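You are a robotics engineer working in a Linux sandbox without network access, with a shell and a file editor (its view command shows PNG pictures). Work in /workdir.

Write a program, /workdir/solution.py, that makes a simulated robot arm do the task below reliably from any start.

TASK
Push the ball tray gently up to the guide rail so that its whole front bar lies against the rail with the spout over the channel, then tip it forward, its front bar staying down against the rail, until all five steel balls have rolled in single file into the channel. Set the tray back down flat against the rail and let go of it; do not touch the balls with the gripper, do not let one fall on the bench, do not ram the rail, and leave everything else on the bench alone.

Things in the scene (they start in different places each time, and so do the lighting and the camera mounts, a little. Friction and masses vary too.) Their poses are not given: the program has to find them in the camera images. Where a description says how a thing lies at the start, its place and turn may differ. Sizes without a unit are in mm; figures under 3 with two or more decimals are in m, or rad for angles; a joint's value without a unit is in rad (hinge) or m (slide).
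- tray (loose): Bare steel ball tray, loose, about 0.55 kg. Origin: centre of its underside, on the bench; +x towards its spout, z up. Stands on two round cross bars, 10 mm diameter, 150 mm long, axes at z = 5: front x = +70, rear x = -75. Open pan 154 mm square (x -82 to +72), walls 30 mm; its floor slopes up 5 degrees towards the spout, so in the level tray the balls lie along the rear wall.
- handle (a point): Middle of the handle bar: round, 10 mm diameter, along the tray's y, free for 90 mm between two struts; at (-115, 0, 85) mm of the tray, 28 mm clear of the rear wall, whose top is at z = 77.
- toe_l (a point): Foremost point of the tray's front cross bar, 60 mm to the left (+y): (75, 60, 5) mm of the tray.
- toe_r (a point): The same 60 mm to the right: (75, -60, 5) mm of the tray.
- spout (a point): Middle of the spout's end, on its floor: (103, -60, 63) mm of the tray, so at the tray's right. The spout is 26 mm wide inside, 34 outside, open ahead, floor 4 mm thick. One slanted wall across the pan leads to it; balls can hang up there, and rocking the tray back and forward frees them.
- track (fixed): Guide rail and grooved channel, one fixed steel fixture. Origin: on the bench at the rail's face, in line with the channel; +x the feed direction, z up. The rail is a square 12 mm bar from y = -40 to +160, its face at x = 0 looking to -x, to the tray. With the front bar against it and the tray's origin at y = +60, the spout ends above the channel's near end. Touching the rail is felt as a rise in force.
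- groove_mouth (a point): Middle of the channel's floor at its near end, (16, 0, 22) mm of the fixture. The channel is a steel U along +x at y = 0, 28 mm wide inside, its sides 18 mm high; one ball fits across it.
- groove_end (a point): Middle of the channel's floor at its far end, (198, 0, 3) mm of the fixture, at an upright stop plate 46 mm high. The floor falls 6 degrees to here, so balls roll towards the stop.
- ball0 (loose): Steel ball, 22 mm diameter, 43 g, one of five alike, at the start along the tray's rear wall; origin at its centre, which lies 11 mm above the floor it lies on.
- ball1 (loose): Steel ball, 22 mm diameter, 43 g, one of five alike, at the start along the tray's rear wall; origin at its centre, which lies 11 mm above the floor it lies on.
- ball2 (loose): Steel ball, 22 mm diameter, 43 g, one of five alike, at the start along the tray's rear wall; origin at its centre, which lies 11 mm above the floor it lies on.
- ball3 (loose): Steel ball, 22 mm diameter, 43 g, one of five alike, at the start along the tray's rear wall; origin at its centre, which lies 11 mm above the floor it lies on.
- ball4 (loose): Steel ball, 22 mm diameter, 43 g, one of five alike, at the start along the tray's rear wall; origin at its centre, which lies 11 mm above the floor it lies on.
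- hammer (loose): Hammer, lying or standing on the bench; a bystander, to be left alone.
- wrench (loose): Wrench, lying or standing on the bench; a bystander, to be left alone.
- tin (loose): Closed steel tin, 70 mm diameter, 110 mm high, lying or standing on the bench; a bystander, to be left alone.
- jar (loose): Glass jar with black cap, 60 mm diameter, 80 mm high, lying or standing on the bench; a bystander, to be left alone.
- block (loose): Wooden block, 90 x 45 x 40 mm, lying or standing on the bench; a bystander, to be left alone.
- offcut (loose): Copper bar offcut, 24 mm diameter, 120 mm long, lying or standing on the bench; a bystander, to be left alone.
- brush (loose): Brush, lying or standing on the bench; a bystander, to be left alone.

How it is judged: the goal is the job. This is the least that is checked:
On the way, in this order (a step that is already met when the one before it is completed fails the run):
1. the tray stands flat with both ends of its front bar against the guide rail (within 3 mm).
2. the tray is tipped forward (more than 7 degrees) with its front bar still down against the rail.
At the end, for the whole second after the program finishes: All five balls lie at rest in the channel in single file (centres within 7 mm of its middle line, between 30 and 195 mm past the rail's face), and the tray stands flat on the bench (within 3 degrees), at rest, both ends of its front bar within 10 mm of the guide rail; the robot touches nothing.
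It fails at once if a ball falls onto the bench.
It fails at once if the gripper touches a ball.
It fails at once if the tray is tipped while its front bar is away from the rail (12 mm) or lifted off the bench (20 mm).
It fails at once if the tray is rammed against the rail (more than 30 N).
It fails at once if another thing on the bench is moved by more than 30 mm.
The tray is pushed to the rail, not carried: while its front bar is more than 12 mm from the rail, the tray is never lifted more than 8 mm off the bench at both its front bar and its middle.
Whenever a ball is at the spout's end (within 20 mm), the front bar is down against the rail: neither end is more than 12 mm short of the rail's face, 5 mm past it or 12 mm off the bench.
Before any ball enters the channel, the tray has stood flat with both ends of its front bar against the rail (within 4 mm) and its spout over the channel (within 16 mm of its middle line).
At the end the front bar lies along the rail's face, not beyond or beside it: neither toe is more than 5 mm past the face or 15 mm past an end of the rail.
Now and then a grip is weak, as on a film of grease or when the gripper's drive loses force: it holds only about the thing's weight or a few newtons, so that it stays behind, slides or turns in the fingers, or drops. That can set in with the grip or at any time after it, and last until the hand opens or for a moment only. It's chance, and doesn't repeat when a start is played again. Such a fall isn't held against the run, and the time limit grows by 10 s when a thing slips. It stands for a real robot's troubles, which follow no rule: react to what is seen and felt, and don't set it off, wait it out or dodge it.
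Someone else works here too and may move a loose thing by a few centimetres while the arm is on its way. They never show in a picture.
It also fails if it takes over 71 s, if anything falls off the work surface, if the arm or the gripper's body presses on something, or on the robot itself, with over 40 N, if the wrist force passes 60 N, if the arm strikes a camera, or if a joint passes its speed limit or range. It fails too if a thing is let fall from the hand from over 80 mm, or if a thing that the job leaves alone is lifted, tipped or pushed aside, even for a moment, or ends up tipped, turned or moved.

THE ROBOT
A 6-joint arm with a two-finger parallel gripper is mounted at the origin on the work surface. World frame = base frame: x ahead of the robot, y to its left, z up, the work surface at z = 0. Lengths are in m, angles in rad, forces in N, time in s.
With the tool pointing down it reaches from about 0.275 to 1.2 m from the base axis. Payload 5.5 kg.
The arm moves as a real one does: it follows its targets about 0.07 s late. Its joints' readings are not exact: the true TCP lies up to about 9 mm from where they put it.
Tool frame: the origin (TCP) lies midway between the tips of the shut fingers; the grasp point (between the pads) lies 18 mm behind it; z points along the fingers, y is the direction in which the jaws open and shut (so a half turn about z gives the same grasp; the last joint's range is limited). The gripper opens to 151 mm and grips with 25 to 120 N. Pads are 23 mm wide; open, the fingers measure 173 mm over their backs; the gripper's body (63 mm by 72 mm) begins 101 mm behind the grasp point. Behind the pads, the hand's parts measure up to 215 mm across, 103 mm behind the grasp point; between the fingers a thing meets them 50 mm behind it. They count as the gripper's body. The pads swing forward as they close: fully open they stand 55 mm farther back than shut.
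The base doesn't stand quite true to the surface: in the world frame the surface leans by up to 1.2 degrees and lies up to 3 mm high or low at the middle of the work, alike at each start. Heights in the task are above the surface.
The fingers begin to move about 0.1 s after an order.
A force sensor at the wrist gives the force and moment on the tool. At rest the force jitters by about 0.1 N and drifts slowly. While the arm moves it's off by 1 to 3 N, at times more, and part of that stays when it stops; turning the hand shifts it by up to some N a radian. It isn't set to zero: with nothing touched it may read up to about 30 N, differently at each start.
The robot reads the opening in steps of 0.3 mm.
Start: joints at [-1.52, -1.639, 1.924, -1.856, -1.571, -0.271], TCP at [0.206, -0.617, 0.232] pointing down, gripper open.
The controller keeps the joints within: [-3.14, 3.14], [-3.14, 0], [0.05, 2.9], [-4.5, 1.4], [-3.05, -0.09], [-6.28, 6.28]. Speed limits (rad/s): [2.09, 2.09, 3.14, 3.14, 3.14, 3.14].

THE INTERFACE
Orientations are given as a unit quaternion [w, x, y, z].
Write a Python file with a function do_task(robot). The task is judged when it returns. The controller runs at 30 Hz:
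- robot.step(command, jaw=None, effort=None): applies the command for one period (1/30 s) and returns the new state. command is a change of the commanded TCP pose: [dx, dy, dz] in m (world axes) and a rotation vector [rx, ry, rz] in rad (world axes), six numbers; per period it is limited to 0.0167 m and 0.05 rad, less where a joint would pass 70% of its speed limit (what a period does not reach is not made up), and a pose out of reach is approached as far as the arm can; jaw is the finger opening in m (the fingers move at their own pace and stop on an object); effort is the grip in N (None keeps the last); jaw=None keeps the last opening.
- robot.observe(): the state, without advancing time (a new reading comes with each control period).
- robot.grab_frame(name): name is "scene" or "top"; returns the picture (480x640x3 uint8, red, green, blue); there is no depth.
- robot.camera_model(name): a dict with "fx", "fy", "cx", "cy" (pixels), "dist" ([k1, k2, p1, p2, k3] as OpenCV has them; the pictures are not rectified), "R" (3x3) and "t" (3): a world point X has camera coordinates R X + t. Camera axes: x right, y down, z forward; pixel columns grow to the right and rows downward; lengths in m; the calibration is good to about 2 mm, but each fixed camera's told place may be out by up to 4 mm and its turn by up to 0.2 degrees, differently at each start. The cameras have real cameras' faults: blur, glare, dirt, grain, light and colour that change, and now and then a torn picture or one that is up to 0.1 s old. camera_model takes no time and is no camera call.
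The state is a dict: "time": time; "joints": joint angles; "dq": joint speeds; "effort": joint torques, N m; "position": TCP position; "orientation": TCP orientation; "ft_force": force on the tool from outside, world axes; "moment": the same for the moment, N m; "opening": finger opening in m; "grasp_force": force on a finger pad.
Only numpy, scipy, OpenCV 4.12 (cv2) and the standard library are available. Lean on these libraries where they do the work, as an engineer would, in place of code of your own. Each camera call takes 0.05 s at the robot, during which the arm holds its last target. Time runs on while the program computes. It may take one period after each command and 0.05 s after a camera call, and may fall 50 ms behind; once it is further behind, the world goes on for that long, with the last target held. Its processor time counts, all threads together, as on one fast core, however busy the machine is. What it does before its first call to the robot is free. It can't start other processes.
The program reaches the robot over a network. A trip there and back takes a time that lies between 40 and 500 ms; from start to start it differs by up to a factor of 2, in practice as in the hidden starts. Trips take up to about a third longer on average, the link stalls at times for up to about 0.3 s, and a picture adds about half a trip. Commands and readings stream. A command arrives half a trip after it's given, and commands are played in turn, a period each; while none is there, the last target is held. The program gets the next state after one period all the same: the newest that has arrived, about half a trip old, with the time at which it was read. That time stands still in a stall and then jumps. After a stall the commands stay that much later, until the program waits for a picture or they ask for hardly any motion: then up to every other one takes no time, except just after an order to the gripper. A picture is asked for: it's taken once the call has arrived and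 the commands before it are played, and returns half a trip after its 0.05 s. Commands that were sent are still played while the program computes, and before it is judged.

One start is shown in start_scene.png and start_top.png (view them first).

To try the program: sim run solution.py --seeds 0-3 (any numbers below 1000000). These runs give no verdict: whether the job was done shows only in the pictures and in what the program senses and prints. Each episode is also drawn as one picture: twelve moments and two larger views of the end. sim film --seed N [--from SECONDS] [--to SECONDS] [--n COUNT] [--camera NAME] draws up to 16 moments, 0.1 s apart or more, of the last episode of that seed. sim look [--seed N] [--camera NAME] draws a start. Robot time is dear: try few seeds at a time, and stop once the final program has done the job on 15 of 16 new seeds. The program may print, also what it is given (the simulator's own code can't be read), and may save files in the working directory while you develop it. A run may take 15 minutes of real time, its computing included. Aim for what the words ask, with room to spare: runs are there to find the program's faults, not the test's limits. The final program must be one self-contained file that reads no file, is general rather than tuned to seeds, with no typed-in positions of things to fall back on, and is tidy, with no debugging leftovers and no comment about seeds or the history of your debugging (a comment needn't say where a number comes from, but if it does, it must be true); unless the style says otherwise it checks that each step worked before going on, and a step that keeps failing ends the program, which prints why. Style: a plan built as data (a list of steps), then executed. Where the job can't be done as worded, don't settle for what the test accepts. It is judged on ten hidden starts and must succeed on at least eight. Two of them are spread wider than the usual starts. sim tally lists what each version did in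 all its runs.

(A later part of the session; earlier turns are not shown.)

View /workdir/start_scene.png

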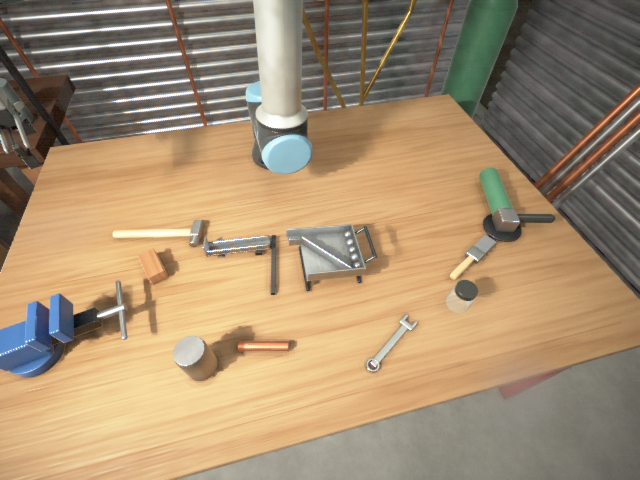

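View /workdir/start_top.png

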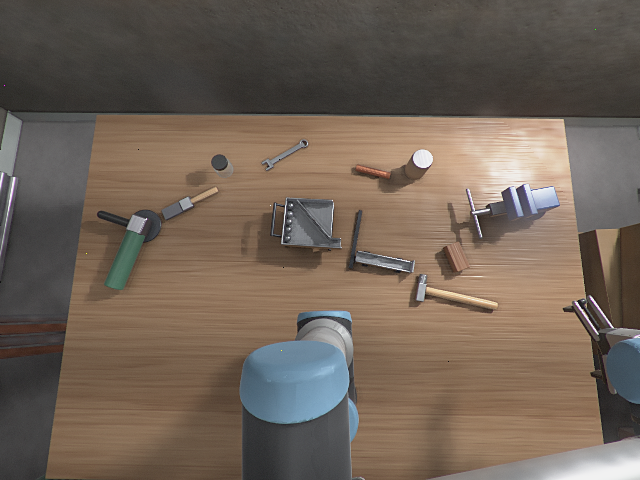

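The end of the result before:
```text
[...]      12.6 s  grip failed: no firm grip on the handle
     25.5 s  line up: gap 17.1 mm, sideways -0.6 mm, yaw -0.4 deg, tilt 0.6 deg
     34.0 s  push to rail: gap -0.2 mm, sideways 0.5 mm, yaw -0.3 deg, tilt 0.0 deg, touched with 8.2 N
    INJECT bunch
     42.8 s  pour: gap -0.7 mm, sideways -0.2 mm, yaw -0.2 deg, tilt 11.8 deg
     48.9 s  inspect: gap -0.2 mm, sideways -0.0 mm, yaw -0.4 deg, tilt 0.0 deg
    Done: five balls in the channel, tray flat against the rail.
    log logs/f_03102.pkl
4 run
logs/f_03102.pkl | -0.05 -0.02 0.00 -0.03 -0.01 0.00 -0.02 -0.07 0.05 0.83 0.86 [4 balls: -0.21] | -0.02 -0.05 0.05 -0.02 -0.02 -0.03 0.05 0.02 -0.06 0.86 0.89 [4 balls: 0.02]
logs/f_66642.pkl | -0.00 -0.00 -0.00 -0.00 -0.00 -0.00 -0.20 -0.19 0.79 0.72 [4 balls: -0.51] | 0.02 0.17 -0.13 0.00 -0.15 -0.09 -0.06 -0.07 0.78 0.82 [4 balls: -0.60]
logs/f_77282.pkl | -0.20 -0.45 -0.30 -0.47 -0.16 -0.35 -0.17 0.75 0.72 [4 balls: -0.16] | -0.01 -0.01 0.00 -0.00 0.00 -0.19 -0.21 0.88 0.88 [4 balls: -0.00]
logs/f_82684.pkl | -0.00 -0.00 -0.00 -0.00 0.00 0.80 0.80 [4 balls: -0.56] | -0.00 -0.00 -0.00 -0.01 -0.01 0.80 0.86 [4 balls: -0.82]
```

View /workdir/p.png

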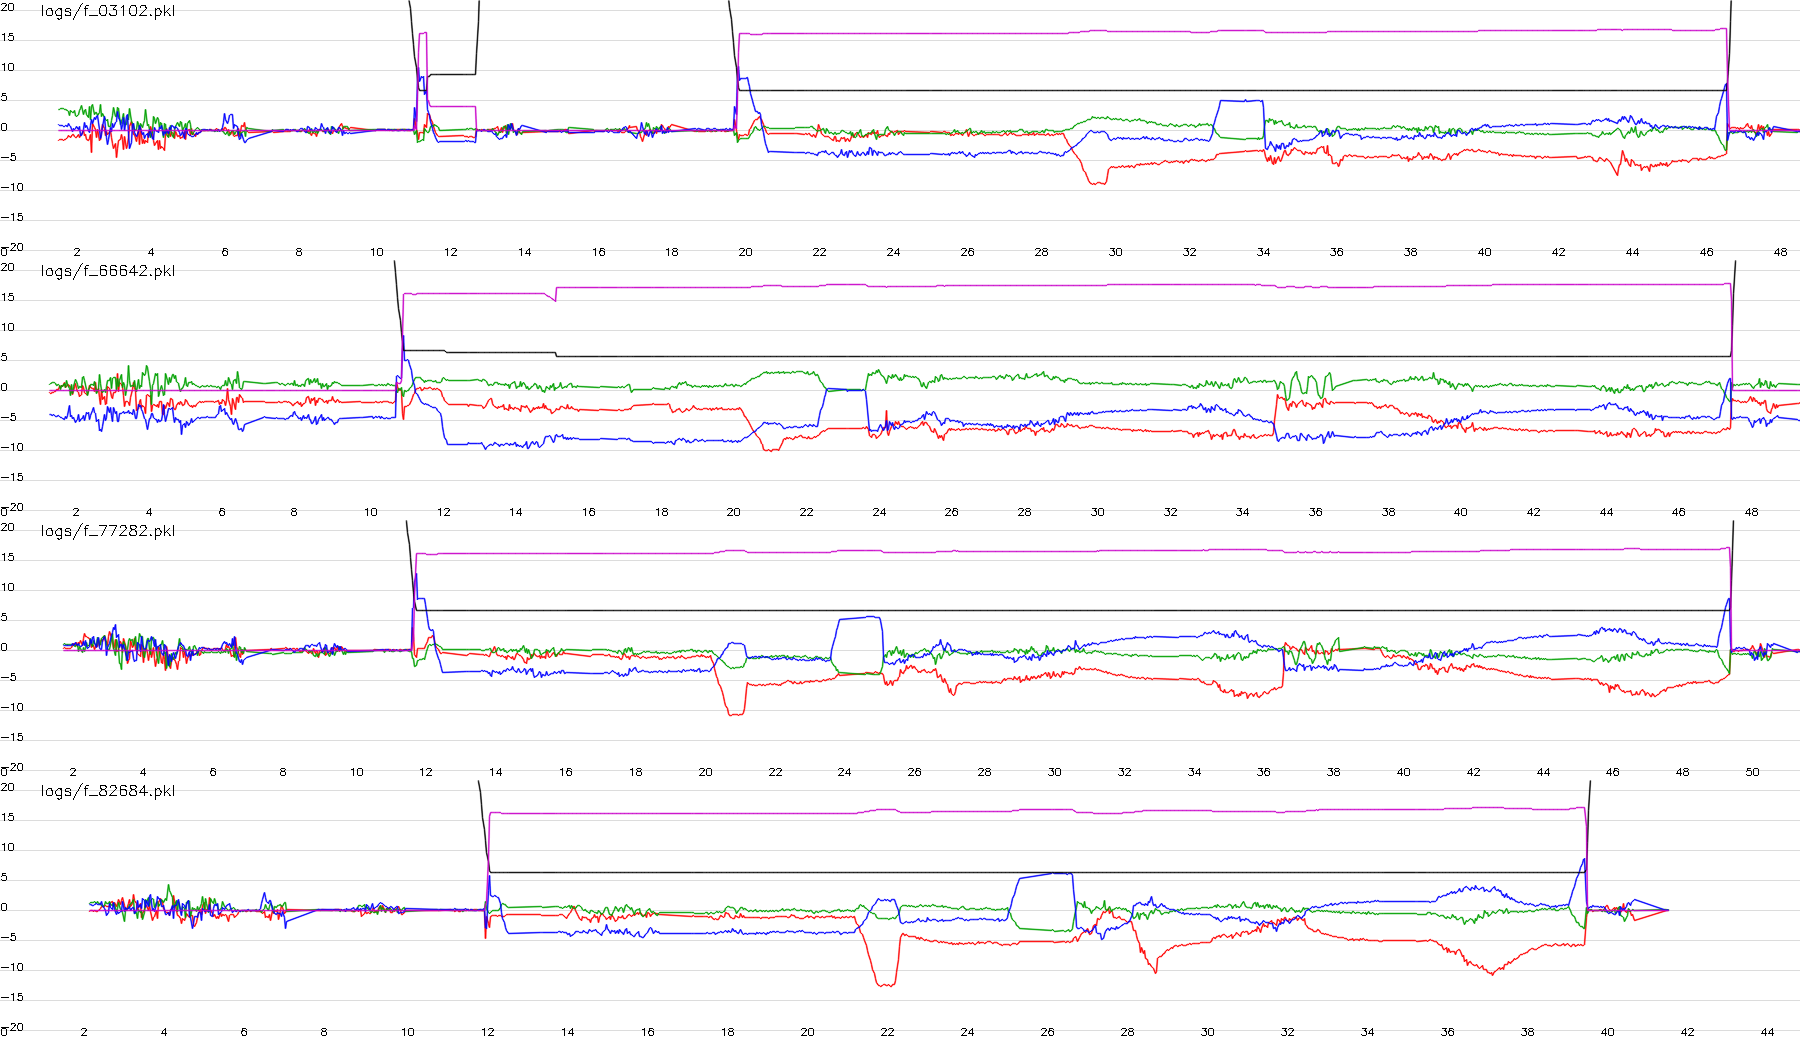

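```bash
cd /workdir; sed -n '/^# -* arm/,$p' solution.py; awk 'length>120' solution.py
```

```text
# ---------------------------------------------------------------- arm

class Arm:
    """Moves the grasp point (between the pads); poses and forces are in the frame `base`."""
    PERIOD = 1 / 30
    GRASP_POINT = frame((0, 0, -18 * MM))

    def __init__(self, robot, base):
        self.robot, self.base = robot, base
        self.state = robot.observe()
        self.target = self.pose()

    def pose(self):
        w, x, y, z = self.state["orientation"]
        tcp = frame(self.state["position"], Rotation.from_quat([x, y, z, w]).as_rotvec())
        return np.linalg.inv(self.base) @ tcp @ self.GRASP_POINT

    def force(self):
        return self.base[:3, :3].T @ self.state["ft_force"]

    def step(self, target=None, jaw=None, effort=None):
        target = self.target if target is None else target
        old, new = (self.base @ T @ np.linalg.inv(self.GRASP_POINT) for T in (self.target, target))
        turn = Rotation.from_matrix(new[:3, :3] @ old[:3, :3].T).as_rotvec()
        self.state = self.robot.step(np.r_[new[:3, 3] - old[:3, 3], turn], jaw=jaw, effort=effort)
        self.target = target

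    def wait(self, seconds):
        """Hold still; returns the mean force meanwhile."""
        forces = []
        for _ in range(max(1, round(seconds / self.PERIOD))):
            self.step()
            forces.append(self.force())
        return np.mean(forces, 0)

    def ramp(self, seconds):
        """Shares of a smooth move, one for each period; the peak rate is 1.57 times the mean."""
        count = max(4, int(seconds / self.PERIOD))
        return (1 - np.cos(np.pi * np.arange(1, count + 1) / count)) / 2

    def move(self, goal, speed, turn_speed=0.6, watch=None):
        start = self.target
        shift = goal[:3, 3] - start[:3, 3]
        turn = Rotation.from_matrix(goal[:3, :3] @ start[:3, :3].T).as_rotvec()
        for share in self.ramp(max(np.linalg.norm(shift) / speed, np.linalg.norm(turn) / turn_speed)):
            target = frame(turn=share * turn) @ start
            target[:3, 3] = start[:3, 3] + share * shift
            self.step(target)
            if watch:
                watch()


# ---------------------------------------------------------------- the job

CAMERAS = ("scene", "top")
BENCH_AREA = (0.25, 1.0), (-0.6, 0.6)      # searched for the fixture, in the world frame
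FEED_AREA = (-0.45, 0.1), (-0.25, 0.35)    # searched for the tray, in the fixture's frame
SPOUT_Y = 60 * MM           # tray's y that puts the spout over the channel
SLIDE_TILT = 0.6 * DEG      # keeps the rear bar from being pressed into an uneven bench
JAW_OPEN, GRIP = 54 * MM, 40
JAW_HOLDING = 2.5 * MM, 14 * MM     # openings read with the handle between the pads
STIFFNESS = 9 / MM          # N/m of arm, grip and tray against the rail
FOLLOW_UP = 4 * MM          # extra push per radian of tilt, or the bar eases off the rail
RAIL_FORCE, FORCE_LIMIT = 4, 22
MIN_EXPLAINED = 0.35        # share of a picture's detail that a good fit explains

# The hand leans 35 degrees back from the handle, so its fingers stay clear of wall and balls.
HANDLE = (frame(np.array([-115, 0, 85]) * MM, (0, -35 * DEG, 0))
          @ frame(turn=np.pi * np.array([1, 1, 0]) / np.sqrt(2)))
STAND_OFF = frame((0, 0, -65 * MM))
LIFT_WAY = np.array([80, 0, 185]) / np.hypot(80, 185)   # how the handle moves as tipping begins


class StepFailed(Exception):
    pass


class GripLost(StepFailed):
    pass


def show(p):
    return "gap %.1f mm, sideways %.1f mm, yaw %.1f deg, tilt %.1f deg" % (
        -p[0] / MM, (p[1] - SPOUT_Y) / MM, p[2] / DEG, p[3] / DEG)


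def differs(a, b, length, angle):
    return np.linalg.norm(a[:2] - b[:2]) > length or abs(a[2] - b[2]) > angle


def seated(p, gap, sideways):
    """Are both ends of the front bar at the rail, with the spout over the channel?"""
    return abs(p[0]) + 60 * MM * abs(p[2]) < gap and abs(p[1] - SPOUT_Y) < sideways


class Job:
    """What is known so far, and the steps that PLAN is made of."""

    def __init__(self, robot):
        self.robot = robot
        self.arm = self.cameras = self.empty_views = None
        self.tray = None            # (x, y, yaw, tilt) in the fixture's frame
        self.grasp = HANDLE         # where to close the jaws, in the tray's frame
        self.hold = None            # the hand in the tray's frame, while it holds the handle
        self.free_force = None      # wrist reading with nothing touched
        self.sliding_force = None   # wrist reading along x with the tray held clear of the rail
        self.poured = False
        self.pours = 0

    # ---- seeing

    def look(self):
        self.arm.wait(0.2)
        views = [(camera, self.robot.grab_frame(name)) for camera, name in zip(self.cameras, CAMERAS)]
        self.arm.wait(0.1)
        return views

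    def find_tray(self, views, tilt=0.0):
        """Pose of the tray standing flat or nearly so, wherever it is."""
        x, y, yaw = search(views, TRAY, *FEED_AREA, np.arange(-48, 49, 3) * DEG)
        rough = np.r_[apply(flat_frame((x, y, yaw)), np.array([75 * MM, 0, 0]))[:2], yaw, tilt]
        known = [] if self.tray is None else [np.r_[self.tray[:3], tilt]]
        p, explained = refine(views, TRAY, tray_frame, around(rough, 4 * MM, 4 * MM) + known)
        if explained.max() < MIN_EXPLAINED:
            raise StepFailed("the tray is not recognised in the pictures")
        return p

    def check_no_slip(self, seen):
        if differs(seen, self.tray, 8 * MM, 4 * DEG) or abs(seen[3] - self.tray[3]) > 3.5 * DEG:
            raise GripLost("the tray has slipped: " + show(seen))

    def channel_full(self, views):
        return max(row_is_full(camera, empty, image)
                   for (camera, image), (_, empty) in zip(views, self.empty_views)) > 0.5

    # ---- moving the tray

    def take_hold(self, p):
        self.tray = np.array(p)
        self.hold = np.linalg.inv(tray_frame(p)) @ self.arm.target

    def handle_in_jaws(self):
        return JAW_HOLDING[0] < self.arm.state["opening"] < JAW_HOLDING[1]

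    def load(self):
        return self.arm.force() - self.free_force

    def rail_force(self):
        return self.sliding_force - self.arm.force()[0]

    def put_tray(self, p):
        """One period of moving the held tray, with an eye on grip and force."""
        self.tray = np.array(p)
        self.arm.step(tray_frame(p) @ self.hold)
        if not self.handle_in_jaws():
            raise GripLost("the handle has slipped in the fingers")
        if np.linalg.norm(self.load()) > FORCE_LIMIT:
            raise GripLost("the tray is blocked")

    def slide(self, goal, speed):
        start, way = self.tray, np.array(goal) - self.tray
        for share in self.arm.ramp(max(np.linalg.norm(way[:2]), 0.2 * np.abs(way[2:]).max()) / speed):
            self.put_tray(start + share * way)

    def tilt_at_rail(self, tilt):
        """One period of tilting about the front bar, which is kept lightly against the rail."""
        creep = (RAIL_FORCE - max(self.rail_force(), 0)) / STIFFNESS * Arm.PERIOD
        creep += FOLLOW_UP * (tilt - self.tray[3])
        self.put_tray([np.clip(self.tray[0] + creep, -4 * MM, 4 * MM), *self.tray[1:3], tilt])

    def swing(self, tilt, seconds, pause=0.0):
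        start = self.tray[3]
        for share in [*self.arm.ramp(seconds), *[1] * round(pause / Arm.PERIOD)]:
            self.tilt_at_rail(start + share * (tilt - start))

    def lower(self):
        self.swing(SLIDE_TILT, 0.3 + self.tray[3] / (7 * DEG), pause=0.4)

    def land(self):
        """Lower the handle until the bench is felt to take the rear bar."""
        hanging = self.arm.force() @ LIFT_WAY
        while self.arm.force() @ LIFT_WAY < hanging + 2:
            if self.tray[3] < -1.5 * DEG:
                raise GripLost("the bench was not felt under the rear bar")
            self.tilt_at_rail(self.tray[3] - 0.5 * DEG * Arm.PERIOD)
        self.take_hold(self.tray * [1, 1, 1, 0])

    # ---- steps

    def survey(self):
        models = [self.robot.camera_model(name) for name in CAMERAS]
        first, second = ([(Camera(m), self.robot.grab_frame(name)) for m, name in zip(models, CAMERAS)]
                         for _ in range(2))
        track = search(first, TRACK, *BENCH_AREA, np.arange(0, 360, 5) * DEG)
        places = [None, None]
        for k, reach in ((1, 6 * MM), (0, 9 * MM)):
            track, explained = refine([first[k]], TRACK, flat_frame, around(track, reach))
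            again, _ = refine([second[k]], TRACK, flat_frame, track)
            if explained[0] < MIN_EXPLAINED or differs(track, again, 2 * MM, 0.7 * DEG):
                raise StepFailed("no steady view of the fixture from the %s camera" % CAMERAS[k])
            places[k] = (track + again) / 2
        self.cameras = [Camera(m, flat_frame(place)) for m, place in zip(models, places)]
        self.empty_views = [(camera, image) for camera, (_, image) in zip(self.cameras, second)]
        self.tray = self.find_tray(self.empty_views)
        if differs(*(refine([view], TRAY, tray_frame, self.tray)[0] for view in self.empty_views), 7 * MM, 2 * DEG):
            raise StepFailed("the cameras disagree on where the tray stands")
        self.arm = Arm(self.robot, flat_frame(np.mean(places, 0)))
        return show(self.tray)

    def above_handle(self):
        return tray_frame(self.tray) @ self.grasp @ STAND_OFF

    def travel(self, height):
        self.arm.step(jaw=JAW_OPEN, effort=GRIP)
        goal = self.above_handle()
        goal[2, 3] = height
        self.arm.move(goal, 0.27)
        self.arm.wait(0.6)
        miss = np.linalg.norm(self.arm.pose()[:3, 3] - goal[:3, 3])
        if miss > 20 * MM:
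            self.arm.target = self.arm.pose()
            raise StepFailed("the hand stopped %.0f mm short" % (miss / MM))

    def aim(self):
        self.arm.move(self.above_handle(), 0.12)
        expected, self.tray = self.tray, self.find_tray(self.look())
        self.arm.target = self.arm.pose()
        if differs(expected, self.tray, 8 * MM, 4 * DEG):
            raise StepFailed("the tray has moved: " + show(self.tray))
        self.arm.move(self.above_handle(), 0.04)
        self.free_force = self.arm.wait(0.1)

    def grip(self):
        def watch():
            if np.linalg.norm(self.load()) > 9:
                raise StepFailed("the open fingers met something")

        self.arm.move(tray_frame(self.tray) @ self.grasp, 0.045, watch=watch)
        if differs(self.find_tray(self.look()), self.tray, 4 * MM, 2 * DEG):
            raise StepFailed("the tray has moved under the hand")
        self.free_force = self.arm.wait(0.1)
        for opening in np.linspace(0.7 * JAW_OPEN, 0, 20):
            self.arm.step(jaw=opening, effort=GRIP)
        for _ in range(20):
            self.arm.wait(0.1)
            if self.arm.state["grasp_force"] > GRIP / 2:
                break
        for _ in range(40):     # closing may have pressed the tray onto the bench
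            if self.load() @ LIFT_WAY < 1:
                break
            self.arm.step(frame(0.1 * MM * LIFT_WAY) @ self.arm.target)
        views = self.look()
        if not self.handle_in_jaws() or self.arm.state["grasp_force"] < GRIP / 4:
            raise GripLost("no firm grip on the handle")
        self.take_hold(self.find_tray(views))
        # The jaws have centred the bar, which shows the arm's error. A later grip allows for it,
        # and errs backwards so that closing never shoves the tray into the rail.
        across = (np.linalg.inv(HANDLE) @ self.hold)[1, 3]
        self.grasp = HANDLE @ frame((0, np.clip(across, -10 * MM, 10 * MM) - 1.5 * MM, 0))

    def line_up(self, gap):
        self.slide([*self.tray[:3], SLIDE_TILT], 0.008)
        x = -np.clip(-self.tray[0], 6 * MM, gap)
        self.slide([x, SPOUT_Y, 0, SLIDE_TILT], 0.035)
        seen = self.find_tray(self.look(), SLIDE_TILT)
        self.check_no_slip(seen)
        self.take_hold(seen)
        if differs(self.tray, np.array([x, SPOUT_Y, 0]), 3 * MM, 1.2 * DEG):
            raise StepFailed("not yet in line: " + show(self.tray))
        return show(self.tray)

    def push_to_rail(self, speed):
        self.slide([-3.5 * MM, SPOUT_Y, 0, SLIDE_TILT], 0.015)
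        self.arm.wait(0.35)
        self.sliding_force = self.arm.wait(0.15)[0]
        pressing = 0
        while pressing < RAIL_FORCE:
            if self.tray[0] > 5 * MM:
                raise GripLost("the rail was not felt")
            self.put_tray(self.tray + [speed * Arm.PERIOD, 0, 0, 0])
            if self.rail_force() > RAIL_FORCE + 1:
                self.arm.wait(0.3)
                pressing = self.sliding_force - self.arm.wait(0.1)[0]
        self.slide(self.tray - [(pressing - RAIL_FORCE) / STIFFNESS, 0, 0, 0], 0.004)
        self.arm.wait(0.3)
        self.land()
        seen = self.find_tray(self.look())
        self.check_no_slip(seen)
        if not seated(seen, 3.5 * MM, 3 * MM):
            self.take_hold(seen)
            raise StepFailed("not seated at the rail: " + show(seen))
        self.take_hold([0, *seen[1:]])
        return "%s, touched with %.1f N" % (show(seen), pressing)

    def rock_back(self, gap, stroke, strokes):
        """Let the balls run back, then spread them out by sliding the level tray to and fro just
        clear of the rail: left in a bunch, they would wedge at the spout in the same way again."""
        self.lower()
        self.take_hold([0, *self.tray[1:]])
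        self.slide(self.tray - [gap, 0, 0, 0], 0.015)
        start = self.tray
        for phase in np.linspace(0, 2 * np.pi * strokes, 14 * strokes):
            self.put_tray(start + [0, stroke * (1 - np.cos(phase)) / 2, 0, 0])
        views = self.look()
        seen = self.find_tray(views, SLIDE_TILT)
        self.poured = self.channel_full(views)
        self.check_no_slip(seen)
        if abs(seen[0] + gap) > 3 * MM:
            raise GripLost("the tray has shifted in the fingers: " + show(seen))
        self.take_hold([-gap, *seen[1:]])
        self.slide([-0.7 * MM, SPOUT_Y, 0, SLIDE_TILT], 0.006)
        return show(seen)

    def pour(self, tilt, pause):
        self.pours += 1
        self.swing(tilt + min(self.pours - 1, 2) * DEG, 2.6, pause)
        views = self.look()
        seen, _ = refine(views, TRAY, tray_frame, [self.tray * [1, 1, 1, k] for k in (1, 0.67, 0.33, 0)], free=4)
        self.check_no_slip(seen)
        self.poured = self.channel_full(views)
        if not self.poured:
            raise StepFailed("not all balls are in the channel")
        return show(seen)

    def set_down(self):
        self.lower()
        self.land()

    def let_go(self):
        self.arm.step(jaw=JAW_OPEN)
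        for _ in range(20):
            self.arm.wait(0.1)
            if self.arm.state["opening"] > 0.7 * JAW_OPEN:
                break
        else:
            raise StepFailed("the fingers do not open")
        self.hold = None
        self.arm.move(self.arm.target @ STAND_OFF, 0.08)

    def give_up_grip(self):
        """Ease off, put the tray down if it still hangs in the fingers, and back away."""
        if self.hold is not None:
            eased = self.tray - [1.5 * MM, 0, 0, 0]
            self.arm.move(tray_frame(eased) @ self.hold, 0.01)
            for share in self.arm.ramp(0.3 + eased[3] / (8 * DEG)):
                if self.arm.state["opening"] < JAW_HOLDING[0] or self.load() @ LIFT_WAY > 8:
                    break
                self.arm.step(tray_frame(eased * [1, 1, 1, 1 - share]) @ self.hold)
        self.let_go()

    def start_afresh(self):
        self.give_up_grip()
        views = self.look()
        self.tray = self.find_tray(views)
        self.poured = self.poured or self.channel_full(views)

    def inspect(self):
        views = self.look()
        self.tray = self.find_tray(views)
        self.poured = self.channel_full(views) or self.channel_full(self.look())
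        if not self.poured:
            raise StepFailed("not all balls are in the channel")
        if not seated(self.tray, 4 * MM, 10 * MM):
            raise StepFailed("the tray is off the rail: " + show(self.tray))
        return show(self.tray)

    # ---- reasons to skip a step

    def needs_no_rocking(self):
        return self.poured or self.pours == 0

    def is_poured(self):
        return self.poured

    def is_done(self):
        return self.poured and self.hold is None and seated(self.tray, 4 * MM, 10 * MM)


# A step is skipped if `unless` holds. If it fails, `remedy` is run and the plan goes on from
# `back_to`; after a lost grip these are always Job.start_afresh and "aim".
Step = namedtuple("Step", "name action settings back_to remedy unless tries", defaults=(None, Job.is_done, 4))

PLAN = [
    Step("survey", Job.survey, {}, back_to="survey"),
    Step("travel", Job.travel, {"height": 0.23}, back_to="travel"),
    Step("aim", Job.aim, {}, back_to="aim", tries=6),
    Step("grip", Job.grip, {}, back_to="aim", remedy=Job.start_afresh),
    Step("line up", Job.line_up, {"gap": 18 * MM}, back_to="line up", tries=6),
    Step("push to rail", Job.push_to_rail, {"speed": 2 * MM}, back_to="line up"),
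    Step("rock back", Job.rock_back, {"gap": 4 * MM, "stroke": 10 * MM, "strokes": 3},
         back_to="rock back", unless=Job.needs_no_rocking),
    Step("pour", Job.pour, {"tilt": 12 * DEG, "pause": 1.8}, back_to="rock back", unless=Job.is_poured),
    Step("set down", Job.set_down, {}, back_to="set down"),
    Step("let go", Job.let_go, {}, back_to="let go"),
    Step("inspect", Job.inspect, {}, back_to="aim", unless=None, tries=2),
]


def do_task(robot):
    job, failures = Job(robot), Counter()
    names = [step.name for step in PLAN]
    index, remedy = 0, None
    while index < len(PLAN):
        step = PLAN[index]
        try:
            if remedy:
                remedy(job)
            if not (step.unless and step.unless(job)):
                note = step.action(job, **step.settings)
                print("%5.1f s  %s: %s" % (robot.observe()["time"], step.name, note or "ok"))
            index, remedy = index + 1, None
        except StepFailed as failure:
            print("%5.1f s  %s failed: %s" % (robot.observe()["time"], step.name, failure))
            failures[step.name] += 1
            if failures[step.name] >= step.tries:
                print("Giving up: '%s' keeps failing (%s)." % (step.name, failure))
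                if job.hold is not None:
                    with suppress(StepFailed):
                        job.give_up_grip()
                return
            lost = isinstance(failure, GripLost)
            index = names.index("aim" if lost else step.back_to)
            remedy = Job.start_afresh if lost else step.remedy
    print("Done: five balls in the channel, tray flat against the rail.")
```

```bash
cd /workdir; sim run solution.py --seeds 100-107 > r1.txt; grep -v -E "drawn|: ok|printed" r1.txt
cat > ends.py <<'E'
import sys,re,cv2,numpy as np
T=[]
for s,f in re.findall(r'seed (\d+) drawn, picture: (\S+)',open(sys.argv[1]).read()):
    im=cv2.imread(f)[675:]; t=np.hstack([im[130:330,150:480],im[150:350,730:1060]]); t=cv2.resize(t,None,fx=1.45,fy=1.45,interpolation=cv2.INTER_CUBIC)
    cv2.putText(t,s,(5,20),0,.7,(255,255,255),2); T.append(t)
cv2.imwrite('z.png',np.vstack([np.hstack(T[i:i+2]) for i in range(0,len(T),2)]))
E
python3 ends.py r1.txt
```

View /workdir/z.png

```text
seed 100: ran (35.07 s, 2.77 s of it while the program computed)
  peaks (forces smoothed over 0.04 s; joint_speed as a share of its limit): {'wrist_N': 10.33, 'joint_speed': 0.68}
      2.0 s  survey: gap 71.6 mm, sideways 22.7 mm, yaw 2.0 deg, tilt 0.0 deg
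     15.3 s  line up: gap 17.9 mm, sideways -0.1 mm, yaw -0.0 deg, tilt 0.6 deg
     22.5 s  push to rail: gap 0.1 mm, sideways -0.4 mm, yaw -0.2 deg, tilt 0.0 deg, touched with 9.1 N
     27.8 s  pour: gap -1.0 mm, sideways -1.0 mm, yaw -0.2 deg, tilt 11.8 deg
     33.7 s  inspect: gap 0.1 mm, sideways -0.1 mm, yaw -0.2 deg, tilt 0.0 deg
    Done: five balls in the channel, tray flat against the rail.
seed 101: ran (38.49 s, 2.61 s of it while the program computed)
  peaks (forces smoothed over 0.04 s; joint_speed as a share of its limit): {'wrist_N': 9.34, 'joint_speed': 0.55}
      2.1 s  survey: gap 96.4 mm, sideways -18.0 mm, yaw 6.4 deg, tilt 0.0 deg
     16.8 s  line up: gap 18.4 mm, sideways -1.5 mm, yaw -0.5 deg, tilt 0.6 deg
     25.5 s  push to rail: gap -0.5 mm, sideways 0.4 mm, yaw -0.1 deg, tilt 0.0 deg, touched with 8.6 N
     31.0 s  pour: gap -0.7 mm, sideways 0.1 mm, yaw -0.1 deg, tilt 11.7 deg
     37.1 s  inspect: gap -0.1 mm, sideways 0.4 mm, yaw -0.1 deg, tilt 0.0 deg
    Done: five balls in the channel, tray flat against the rail.
seed 102: ran (37.25 s, 2.58 s of it while the program computed)
  peaks (forces smoothed over 0.04 s; joint_speed as a share of its limit): {'wrist_N': 11.49, 'joint_speed': 0.59}
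      2.2 s  survey: gap 74.8 mm, sideways 6.6 mm, yaw -3.2 deg, tilt 0.0 deg
     16.1 s  line up: gap 17.5 mm, sideways -0.4 mm, yaw -0.2 deg, tilt 0.6 deg
     24.2 s  push to rail: gap -0.5 mm, sideways 0.0 mm, yaw -0.1 deg, tilt 0.0 deg, touched with 10.3 N
     29.7 s  pour: gap -1.2 mm, sideways -0.0 mm, yaw 0.1 deg, tilt 11.9 deg
     35.9 s  inspect: gap -0.4 mm, sideways 0.3 mm, yaw -0.1 deg, tilt 0.0 deg
    Done: five balls in the channel, tray flat against the rail.
seed 103: ran (35.55 s, 2.47 s of it while the program computed)
  peaks (forces smoothed over 0.04 s; joint_speed as a share of its limit): {'wrist_N': 9.97, 'joint_speed': 0.7}
      2.3 s  survey: gap 46.2 mm, sideways -18.4 mm, yaw 10.3 deg, tilt 0.0 deg
     15.7 s  line up: gap 17.0 mm, sideways -1.4 mm, yaw -0.7 deg, tilt 0.6 deg
     22.5 s  push to rail: gap -1.4 mm, sideways 0.5 mm, yaw 0.1 deg, tilt 0.0 deg, touched with 9.5 N
     28.0 s  pour: gap -1.1 mm, sideways -0.3 mm, yaw 0.1 deg, tilt 12.0 deg
     34.2 s  inspect: gap -1.0 mm, sideways 0.4 mm, yaw 0.1 deg, tilt 0.0 deg
    Done: five balls in the channel, tray flat against the rail.
seed 104: ran (39.68 s, 2.61 s of it while the program computed)
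  peaks (forces smoothed over 0.04 s; joint_speed as a share of its limit): {'wrist_N': 12.68, 'joint_speed': 0.55}
      2.5 s  survey: gap 63.3 mm, sideways 33.9 mm, yaw 8.9 deg, tilt 0.0 deg
     17.2 s  line up: gap 18.5 mm, sideways -0.6 mm, yaw -0.0 deg, tilt 0.6 deg
     26.1 s  push to rail: gap -0.4 mm, sideways -0.5 mm, yaw -0.4 deg, tilt 0.0 deg, touched with 11.3 N
     31.8 s  pour: gap -1.3 mm, sideways -0.0 mm, yaw -0.0 deg, tilt 11.4 deg
     38.3 s  inspect: gap -0.4 mm, sideways 0.1 mm, yaw -0.2 deg, tilt 0.0 deg
    Done: five balls in the channel, tray flat against the rail.
seed 105: ran (39.05 s, 2.51 s of it while the program computed)
  peaks (forces smoothed over 0.04 s; joint_speed as a share of its limit): {'wrist_N': 11.61, 'joint_speed': 0.62}
      2.2 s  survey: gap 90.8 mm, sideways 6.3 mm, yaw 4.1 deg, tilt 0.0 deg
     18.0 s  line up: gap 17.8 mm, sideways -0.2 mm, yaw -0.0 deg, tilt 0.6 deg
     26.0 s  push to rail: gap -0.0 mm, sideways -0.0 mm, yaw -0.1 deg, tilt 0.0 deg, touched with 8.6 N
     31.4 s  pour: gap -1.0 mm, sideways 0.2 mm, yaw -0.2 deg, tilt 11.5 deg
     37.7 s  inspect: gap 0.2 mm, sideways 0.3 mm, yaw -0.1 deg, tilt 0.0 deg
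    Done: five balls in the channel, tray flat against the rail.
seed 106: ran (36.71 s, 2.77 s of it while the program computed)
  peaks (forces smoothed over 0.04 s; joint_speed as a share of its limit): {'wrist_N': 10.58, 'joint_speed': 0.7}
      2.2 s  survey: gap 64.5 mm, sideways -22.5 mm, yaw 4.7 deg, tilt 0.0 deg
     16.1 s  line up: gap 18.2 mm, sideways -1.6 mm, yaw -0.4 deg, tilt 0.6 deg
     23.7 s  push to rail: gap 0.4 mm, sideways 0.3 mm, yaw -0.1 deg, tilt 0.0 deg, touched with 9.6 N
     29.2 s  pour: gap 0.1 mm, sideways -0.2 mm, yaw -0.0 deg, tilt 12.6 deg
     35.3 s  inspect: gap 0.2 mm, sideways 0.2 mm, yaw -0.0 deg, tilt 0.0 deg
    Done: five balls in the channel, tray flat against the rail.
seed 107: ran (36.83 s, 2.59 s of it while the program computed)
  peaks (forces smoothed over 0.04 s; joint_speed as a share of its limit): {'wrist_N': 10.34, 'joint_speed': 0.59}
      2.1 s  survey: gap 76.9 mm, sideways -14.5 mm, yaw -7.6 deg, tilt 0.0 deg
     15.6 s  line up: gap 16.8 mm, sideways -1.9 mm, yaw -0.5 deg, tilt 0.6 deg
     23.9 s  push to rail: gap -1.6 mm, sideways 0.6 mm, yaw -0.2 deg, tilt 0.0 deg, touched with 8.0 N
     29.4 s  pour: gap -1.6 mm, sideways 0.1 mm, yaw -0.1 deg, tilt 11.6 deg
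     35.5 s  inspect: gap -1.2 mm, sideways 0.5 mm, yaw -0.2 deg, tilt 0.0 deg
    Done: five balls in the channel, tray flat against the rail.
8 run
```

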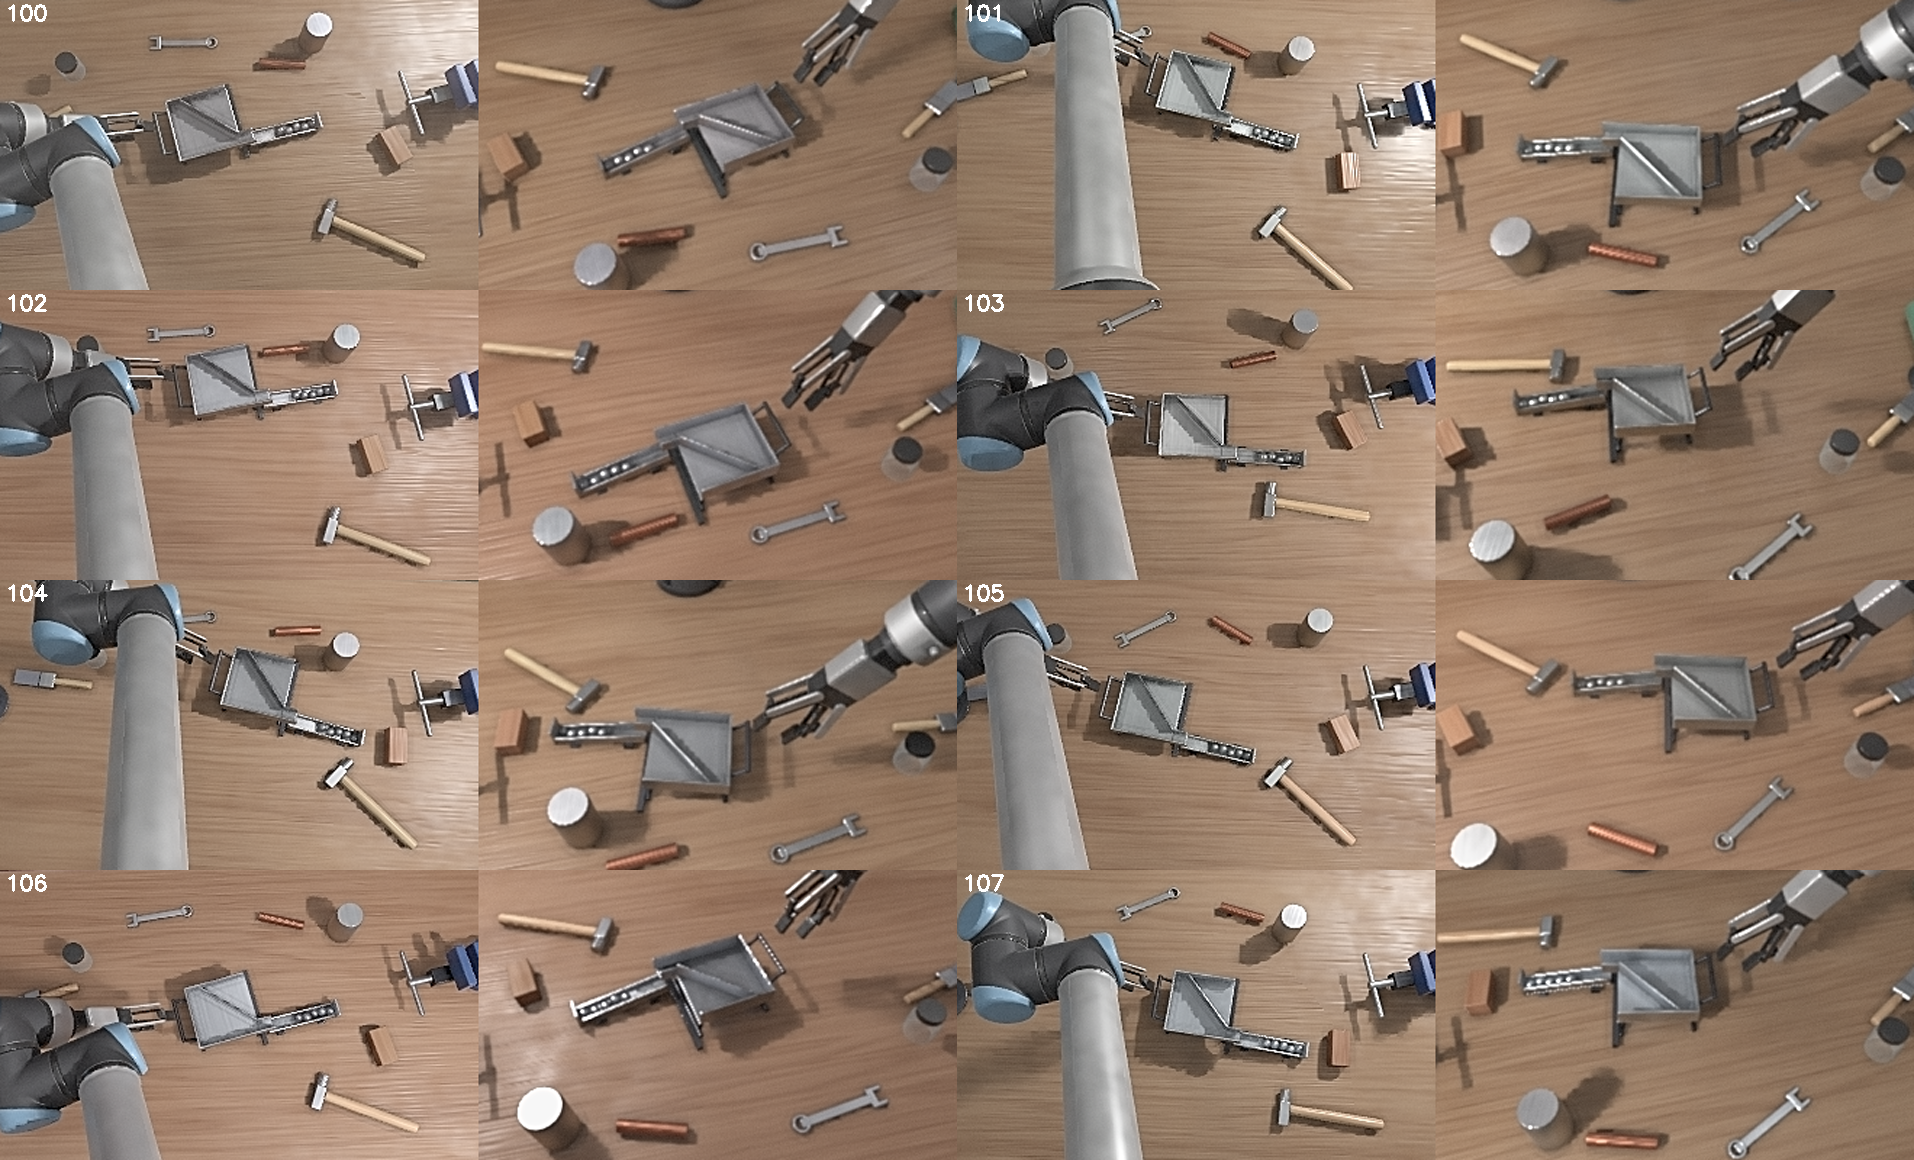

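```bash
cd /workdir; sim run solution.py --seeds 108-115 > r2.txt; grep -v -E "drawn|: ok|printed" r2.txt; python3 ends.py r2.txt; sim tally
```

View /workdir/z.png

```text
seed 108: ran (36.45 s, 2.97 s of it while the program computed)
  peaks (forces smoothed over 0.04 s; joint_speed as a share of its limit): {'wrist_N': 10.43, 'joint_speed': 0.66}
      2.4 s  survey: gap 47.6 mm, sideways -2.6 mm, yaw -2.0 deg, tilt 0.0 deg
     16.3 s  line up: gap 18.2 mm, sideways -1.1 mm, yaw -0.4 deg, tilt 0.6 deg
     23.3 s  push to rail: gap 1.2 mm, sideways -0.1 mm, yaw -0.1 deg, tilt 0.0 deg, touched with 8.3 N
     28.9 s  pour: gap 1.4 mm, sideways -0.3 mm, yaw -0.2 deg, tilt 12.6 deg
     35.1 s  inspect: gap 1.2 mm, sideways -0.1 mm, yaw -0.2 deg, tilt 0.0 deg
    Done: five balls in the channel, tray flat against the rail.
seed 109: ran (36.16 s, 2.68 s of it while the program computed)
  peaks (forces smoothed over 0.04 s; joint_speed as a share of its limit): {'wrist_N': 11.2, 'joint_speed': 0.7}
      2.1 s  survey: gap 66.5 mm, sideways -3.0 mm, yaw 11.1 deg, tilt 0.0 deg
     16.2 s  line up: gap 18.4 mm, sideways -0.7 mm, yaw -0.1 deg, tilt 0.6 deg
     23.4 s  push to rail: gap 0.7 mm, sideways -0.3 mm, yaw -0.2 deg, tilt 0.0 deg, touched with 8.9 N
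     28.8 s  pour: gap -0.4 mm, sideways 0.1 mm, yaw -0.3 deg, tilt 12.4 deg
     34.8 s  inspect: gap 0.4 mm, sideways 0.1 mm, yaw -0.1 deg, tilt 0.0 deg
    Done: five balls in the channel, tray flat against the rail.
seed 110: ran (35.9 s, 2.92 s of it while the program computed)
  peaks (forces smoothed over 0.04 s; joint_speed as a share of its limit): {'wrist_N': 10.56, 'joint_speed': 0.56}
      2.3 s  survey: gap 45.9 mm, sideways -2.3 mm, yaw 1.4 deg, tilt 0.0 deg
     14.9 s  line up: gap 18.1 mm, sideways -1.5 mm, yaw -0.4 deg, tilt 0.6 deg
     23.0 s  push to rail: gap -1.5 mm, sideways 0.1 mm, yaw -0.1 deg, tilt 0.0 deg, touched with 8.9 N
     28.4 s  pour: gap -1.6 mm, sideways -0.3 mm, yaw -0.0 deg, tilt 12.0 deg
     34.5 s  inspect: gap -1.4 mm, sideways 0.3 mm, yaw -0.1 deg, tilt 0.0 deg
    Done: five balls in the channel, tray flat against the rail.
seed 111: ran (36.38 s, 2.84 s of it while the program computed)
  peaks (forces smoothed over 0.04 s; joint_speed as a share of its limit): {'wrist_N': 10.16, 'joint_speed': 0.7}
      2.3 s  survey: gap 59.5 mm, sideways -14.2 mm, yaw 10.7 deg, tilt 0.0 deg
     15.8 s  line up: gap 17.7 mm, sideways -1.2 mm, yaw -0.4 deg, tilt 0.6 deg
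     23.4 s  push to rail: gap 0.3 mm, sideways 0.6 mm, yaw 0.1 deg, tilt 0.0 deg, touched with 9.2 N
     28.9 s  pour: gap -0.2 mm, sideways -0.1 mm, yaw -0.1 deg, tilt 12.3 deg
     35.0 s  inspect: gap 0.4 mm, sideways 0.5 mm, yaw 0.0 deg, tilt 0.0 deg
    Done: five balls in the channel, tray flat against the rail.
seed 112: ran (36.9 s, 3.02 s of it while the program computed)
  peaks (forces smoothed over 0.04 s; joint_speed as a share of its limit): {'wrist_N': 11.56, 'joint_speed': 0.64}
      2.6 s  survey: gap 76.3 mm, sideways 31.7 mm, yaw 8.3 deg, tilt 0.0 deg
     17.4 s  line up: gap 16.0 mm, sideways -0.3 mm, yaw -0.1 deg, tilt 0.6 deg
     23.6 s  push to rail: gap -0.5 mm, sideways -0.8 mm, yaw -0.3 deg, tilt 0.0 deg, touched with 10.4 N
     29.2 s  pour: gap -0.4 mm, sideways -0.8 mm, yaw -0.1 deg, tilt 11.9 deg
     35.5 s  inspect: gap -0.2 mm, sideways -0.3 mm, yaw -0.2 deg, tilt 0.0 deg
    Done: five balls in the channel, tray flat against the rail.
seed 113: ran (37.02 s, 2.56 s of it while the program computed)
  peaks (forces smoothed over 0.04 s; joint_speed as a share of its limit): {'wrist_N': 10.23, 'joint_speed': 0.53}
      2.2 s  survey: gap 65.6 mm, sideways -23.6 mm, yaw -10.1 deg, tilt 0.0 deg
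     15.9 s  line up: gap 16.8 mm, sideways -1.7 mm, yaw -0.5 deg, tilt 0.6 deg
     24.1 s  push to rail: gap -1.0 mm, sideways 0.7 mm, yaw 0.0 deg, tilt 0.0 deg, touched with 8.9 N
     29.6 s  pour: gap -1.0 mm, sideways -0.0 mm, yaw -0.2 deg, tilt 12.2 deg
     35.6 s  inspect: gap -0.7 mm, sideways 0.8 mm, yaw 0.0 deg, tilt 0.0 deg
    Done: five balls in the channel, tray flat against the rail.
seed 114: ran (36.06 s, 2.93 s of it while the program computed)
  peaks (forces smoothed over 0.04 s; joint_speed as a share of its limit): {'wrist_N': 12.9, 'joint_speed': 0.67}
      2.2 s  survey: gap 68.1 mm, sideways 10.3 mm, yaw 0.1 deg, tilt 0.0 deg
     16.2 s  line up: gap 18.0 mm, sideways -0.9 mm, yaw -0.4 deg, tilt 0.6 deg
     23.2 s  push to rail: gap 1.2 mm, sideways -0.3 mm, yaw -0.2 deg, tilt 0.0 deg, touched with 8.3 N
     28.6 s  pour: gap 0.6 mm, sideways -0.8 mm, yaw -0.2 deg, tilt 12.7 deg
     34.7 s  inspect: gap 0.9 mm, sideways -0.6 mm, yaw -0.1 deg, tilt 0.0 deg
    Done: five balls in the channel, tray flat against the rail.
seed 115: ran (39.33 s, 2.9 s of it while the program computed)
  peaks (forces smoothed over 0.04 s; joint_speed as a share of its limit): {'wrist_N': 10.4, 'joint_speed': 0.59}
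      2.6 s  survey: gap 72.2 mm, sideways -33.8 mm, yaw -4.4 deg, tilt 0.0 deg
     17.8 s  line up: gap 17.5 mm, sideways -2.0 mm, yaw -0.5 deg, tilt 0.6 deg
     25.8 s  push to rail: gap 0.6 mm, sideways 0.9 mm, yaw -0.0 deg, tilt 0.0 deg, touched with 9.3 N
     31.5 s  pour: gap 0.7 mm, sideways 0.6 mm, yaw 0.2 deg, tilt 12.2 deg
     37.9 s  inspect: gap 0.5 mm, sideways 0.9 mm, yaw -0.0 deg, tilt 0.0 deg
    Done: five balls in the channel, tray flat against the rail.
8 run
version 1, cap.py: 2 runs, on seeds 0-1; peak wrist force 0 N, highest fall 0 mm, largest shift of a thing to be left alone 0 mm
version 2, cap.py: 14 runs, on seeds 2-15; peak wrist force 0 N, highest fall 0 mm, largest shift of a thing to be left alone 0 mm
version 3, dev.py: 1 runs, on seeds 0; peak wrist force 14 N, highest fall 27 mm, largest shift of a thing to be left alone 0 mm
version 4, dev.py: 4 runs, on seeds 1-4; peak wrist force 9 N, highest fall 0 mm, largest shift of a thing to be left alone 0 mm
version 5, dev.py: 4 runs, on seeds 1-4; peak wrist force 15 N, highest fall 27 mm, largest shift of a thing to be left alone 0 mm
version 6, dev.py: 8 runs, on seeds 5-12; peak wrist force 12 N, highest fall 28 mm, largest shift of a thing to be left alone 0 mm
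version 7, dev.py: 4 runs, on seeds 1-4; peak wrist force 16 N, highest fall 27 mm, largest shift of a thing to be left alone 0 mm
version 8, dev.py: 4 runs, on seeds 1-4; peak wrist force 24 N, highest fall 29 mm, largest shift of a thing to be left alone 0 mm
version 9, dev.py: 4 runs, on seeds 2-3,5-6; peak wrist force 13 N, highest fall 28 mm, largest shift of a thing to be left alone 0 mm
version 10, solution.py as it stands: 16 runs, on seeds 100-115; peak wrist force 13 N, highest fall 27 mm, largest shift of a thing to be left alone 0 mm
```

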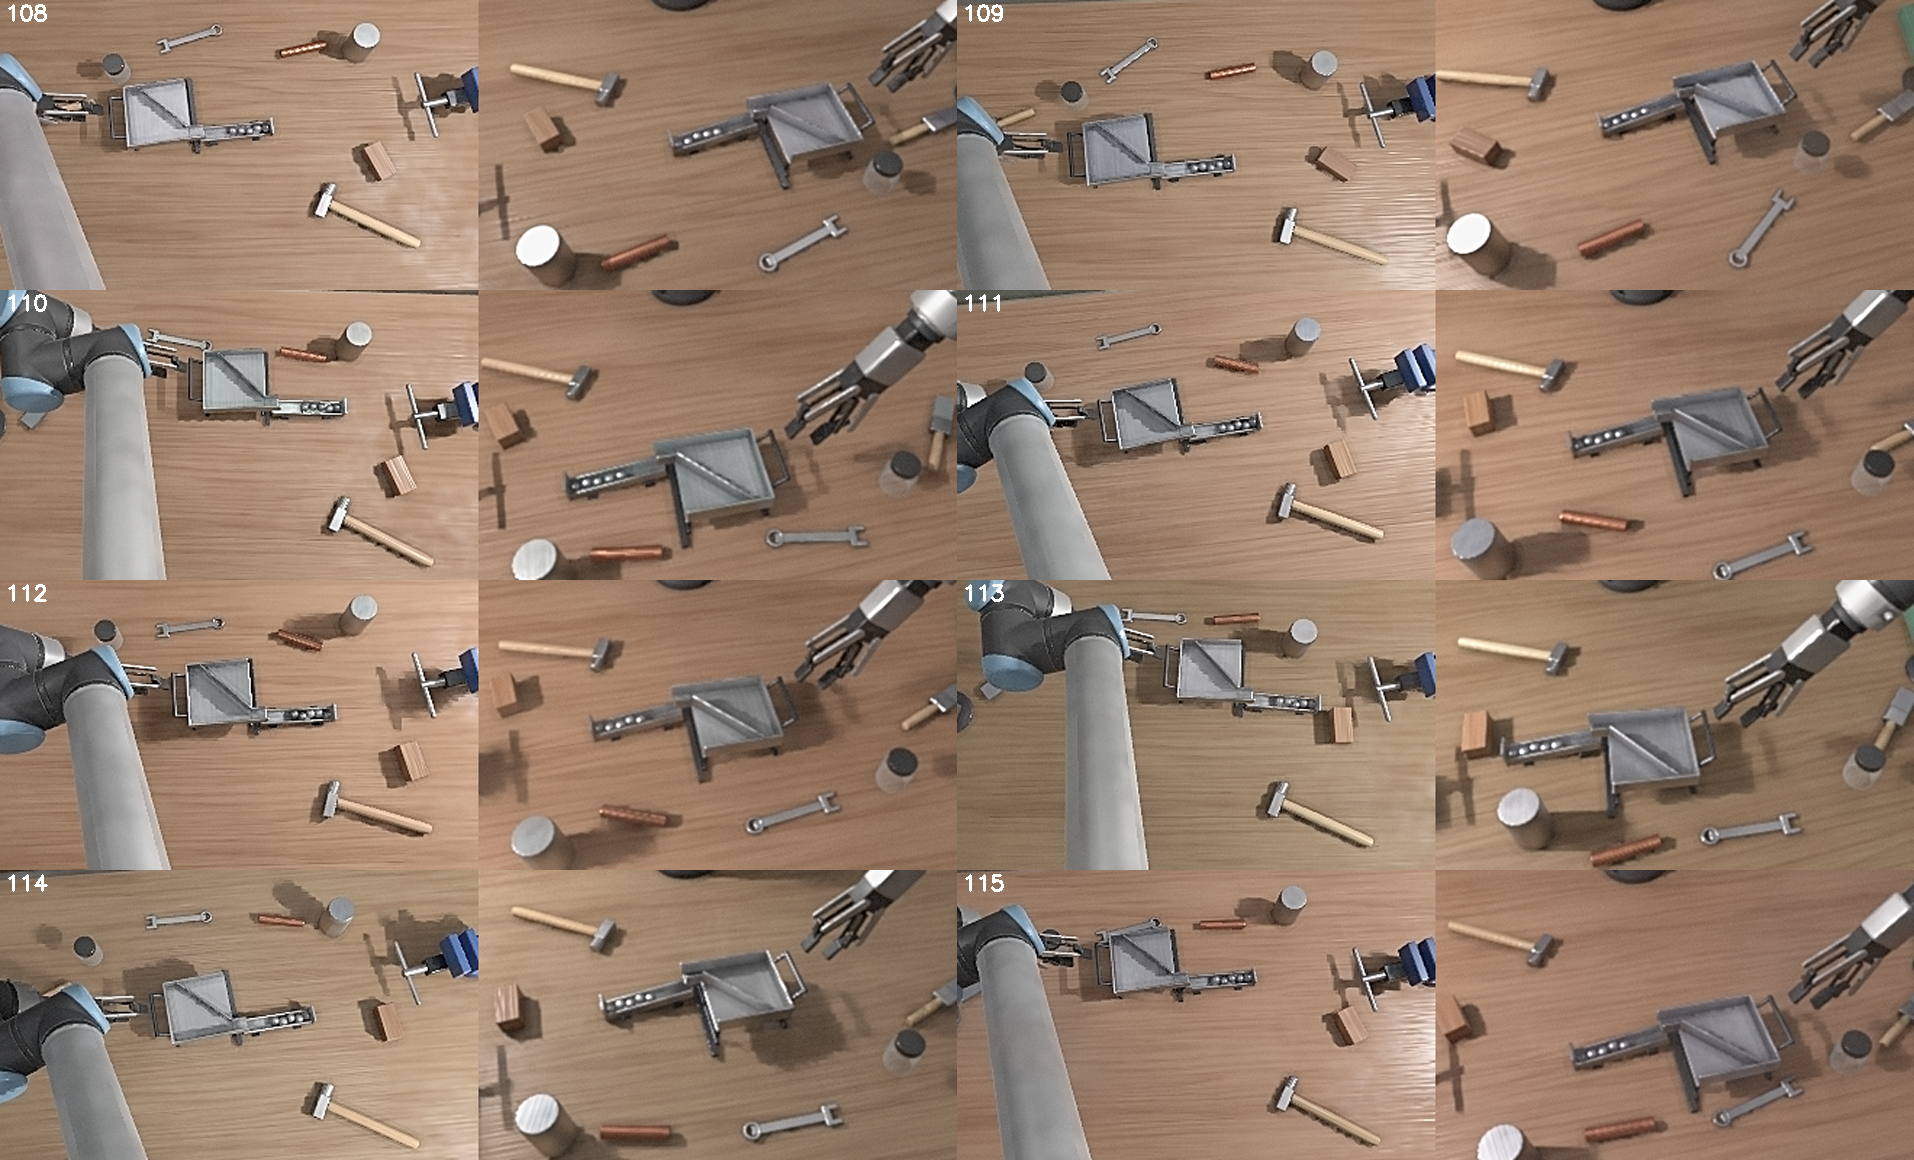

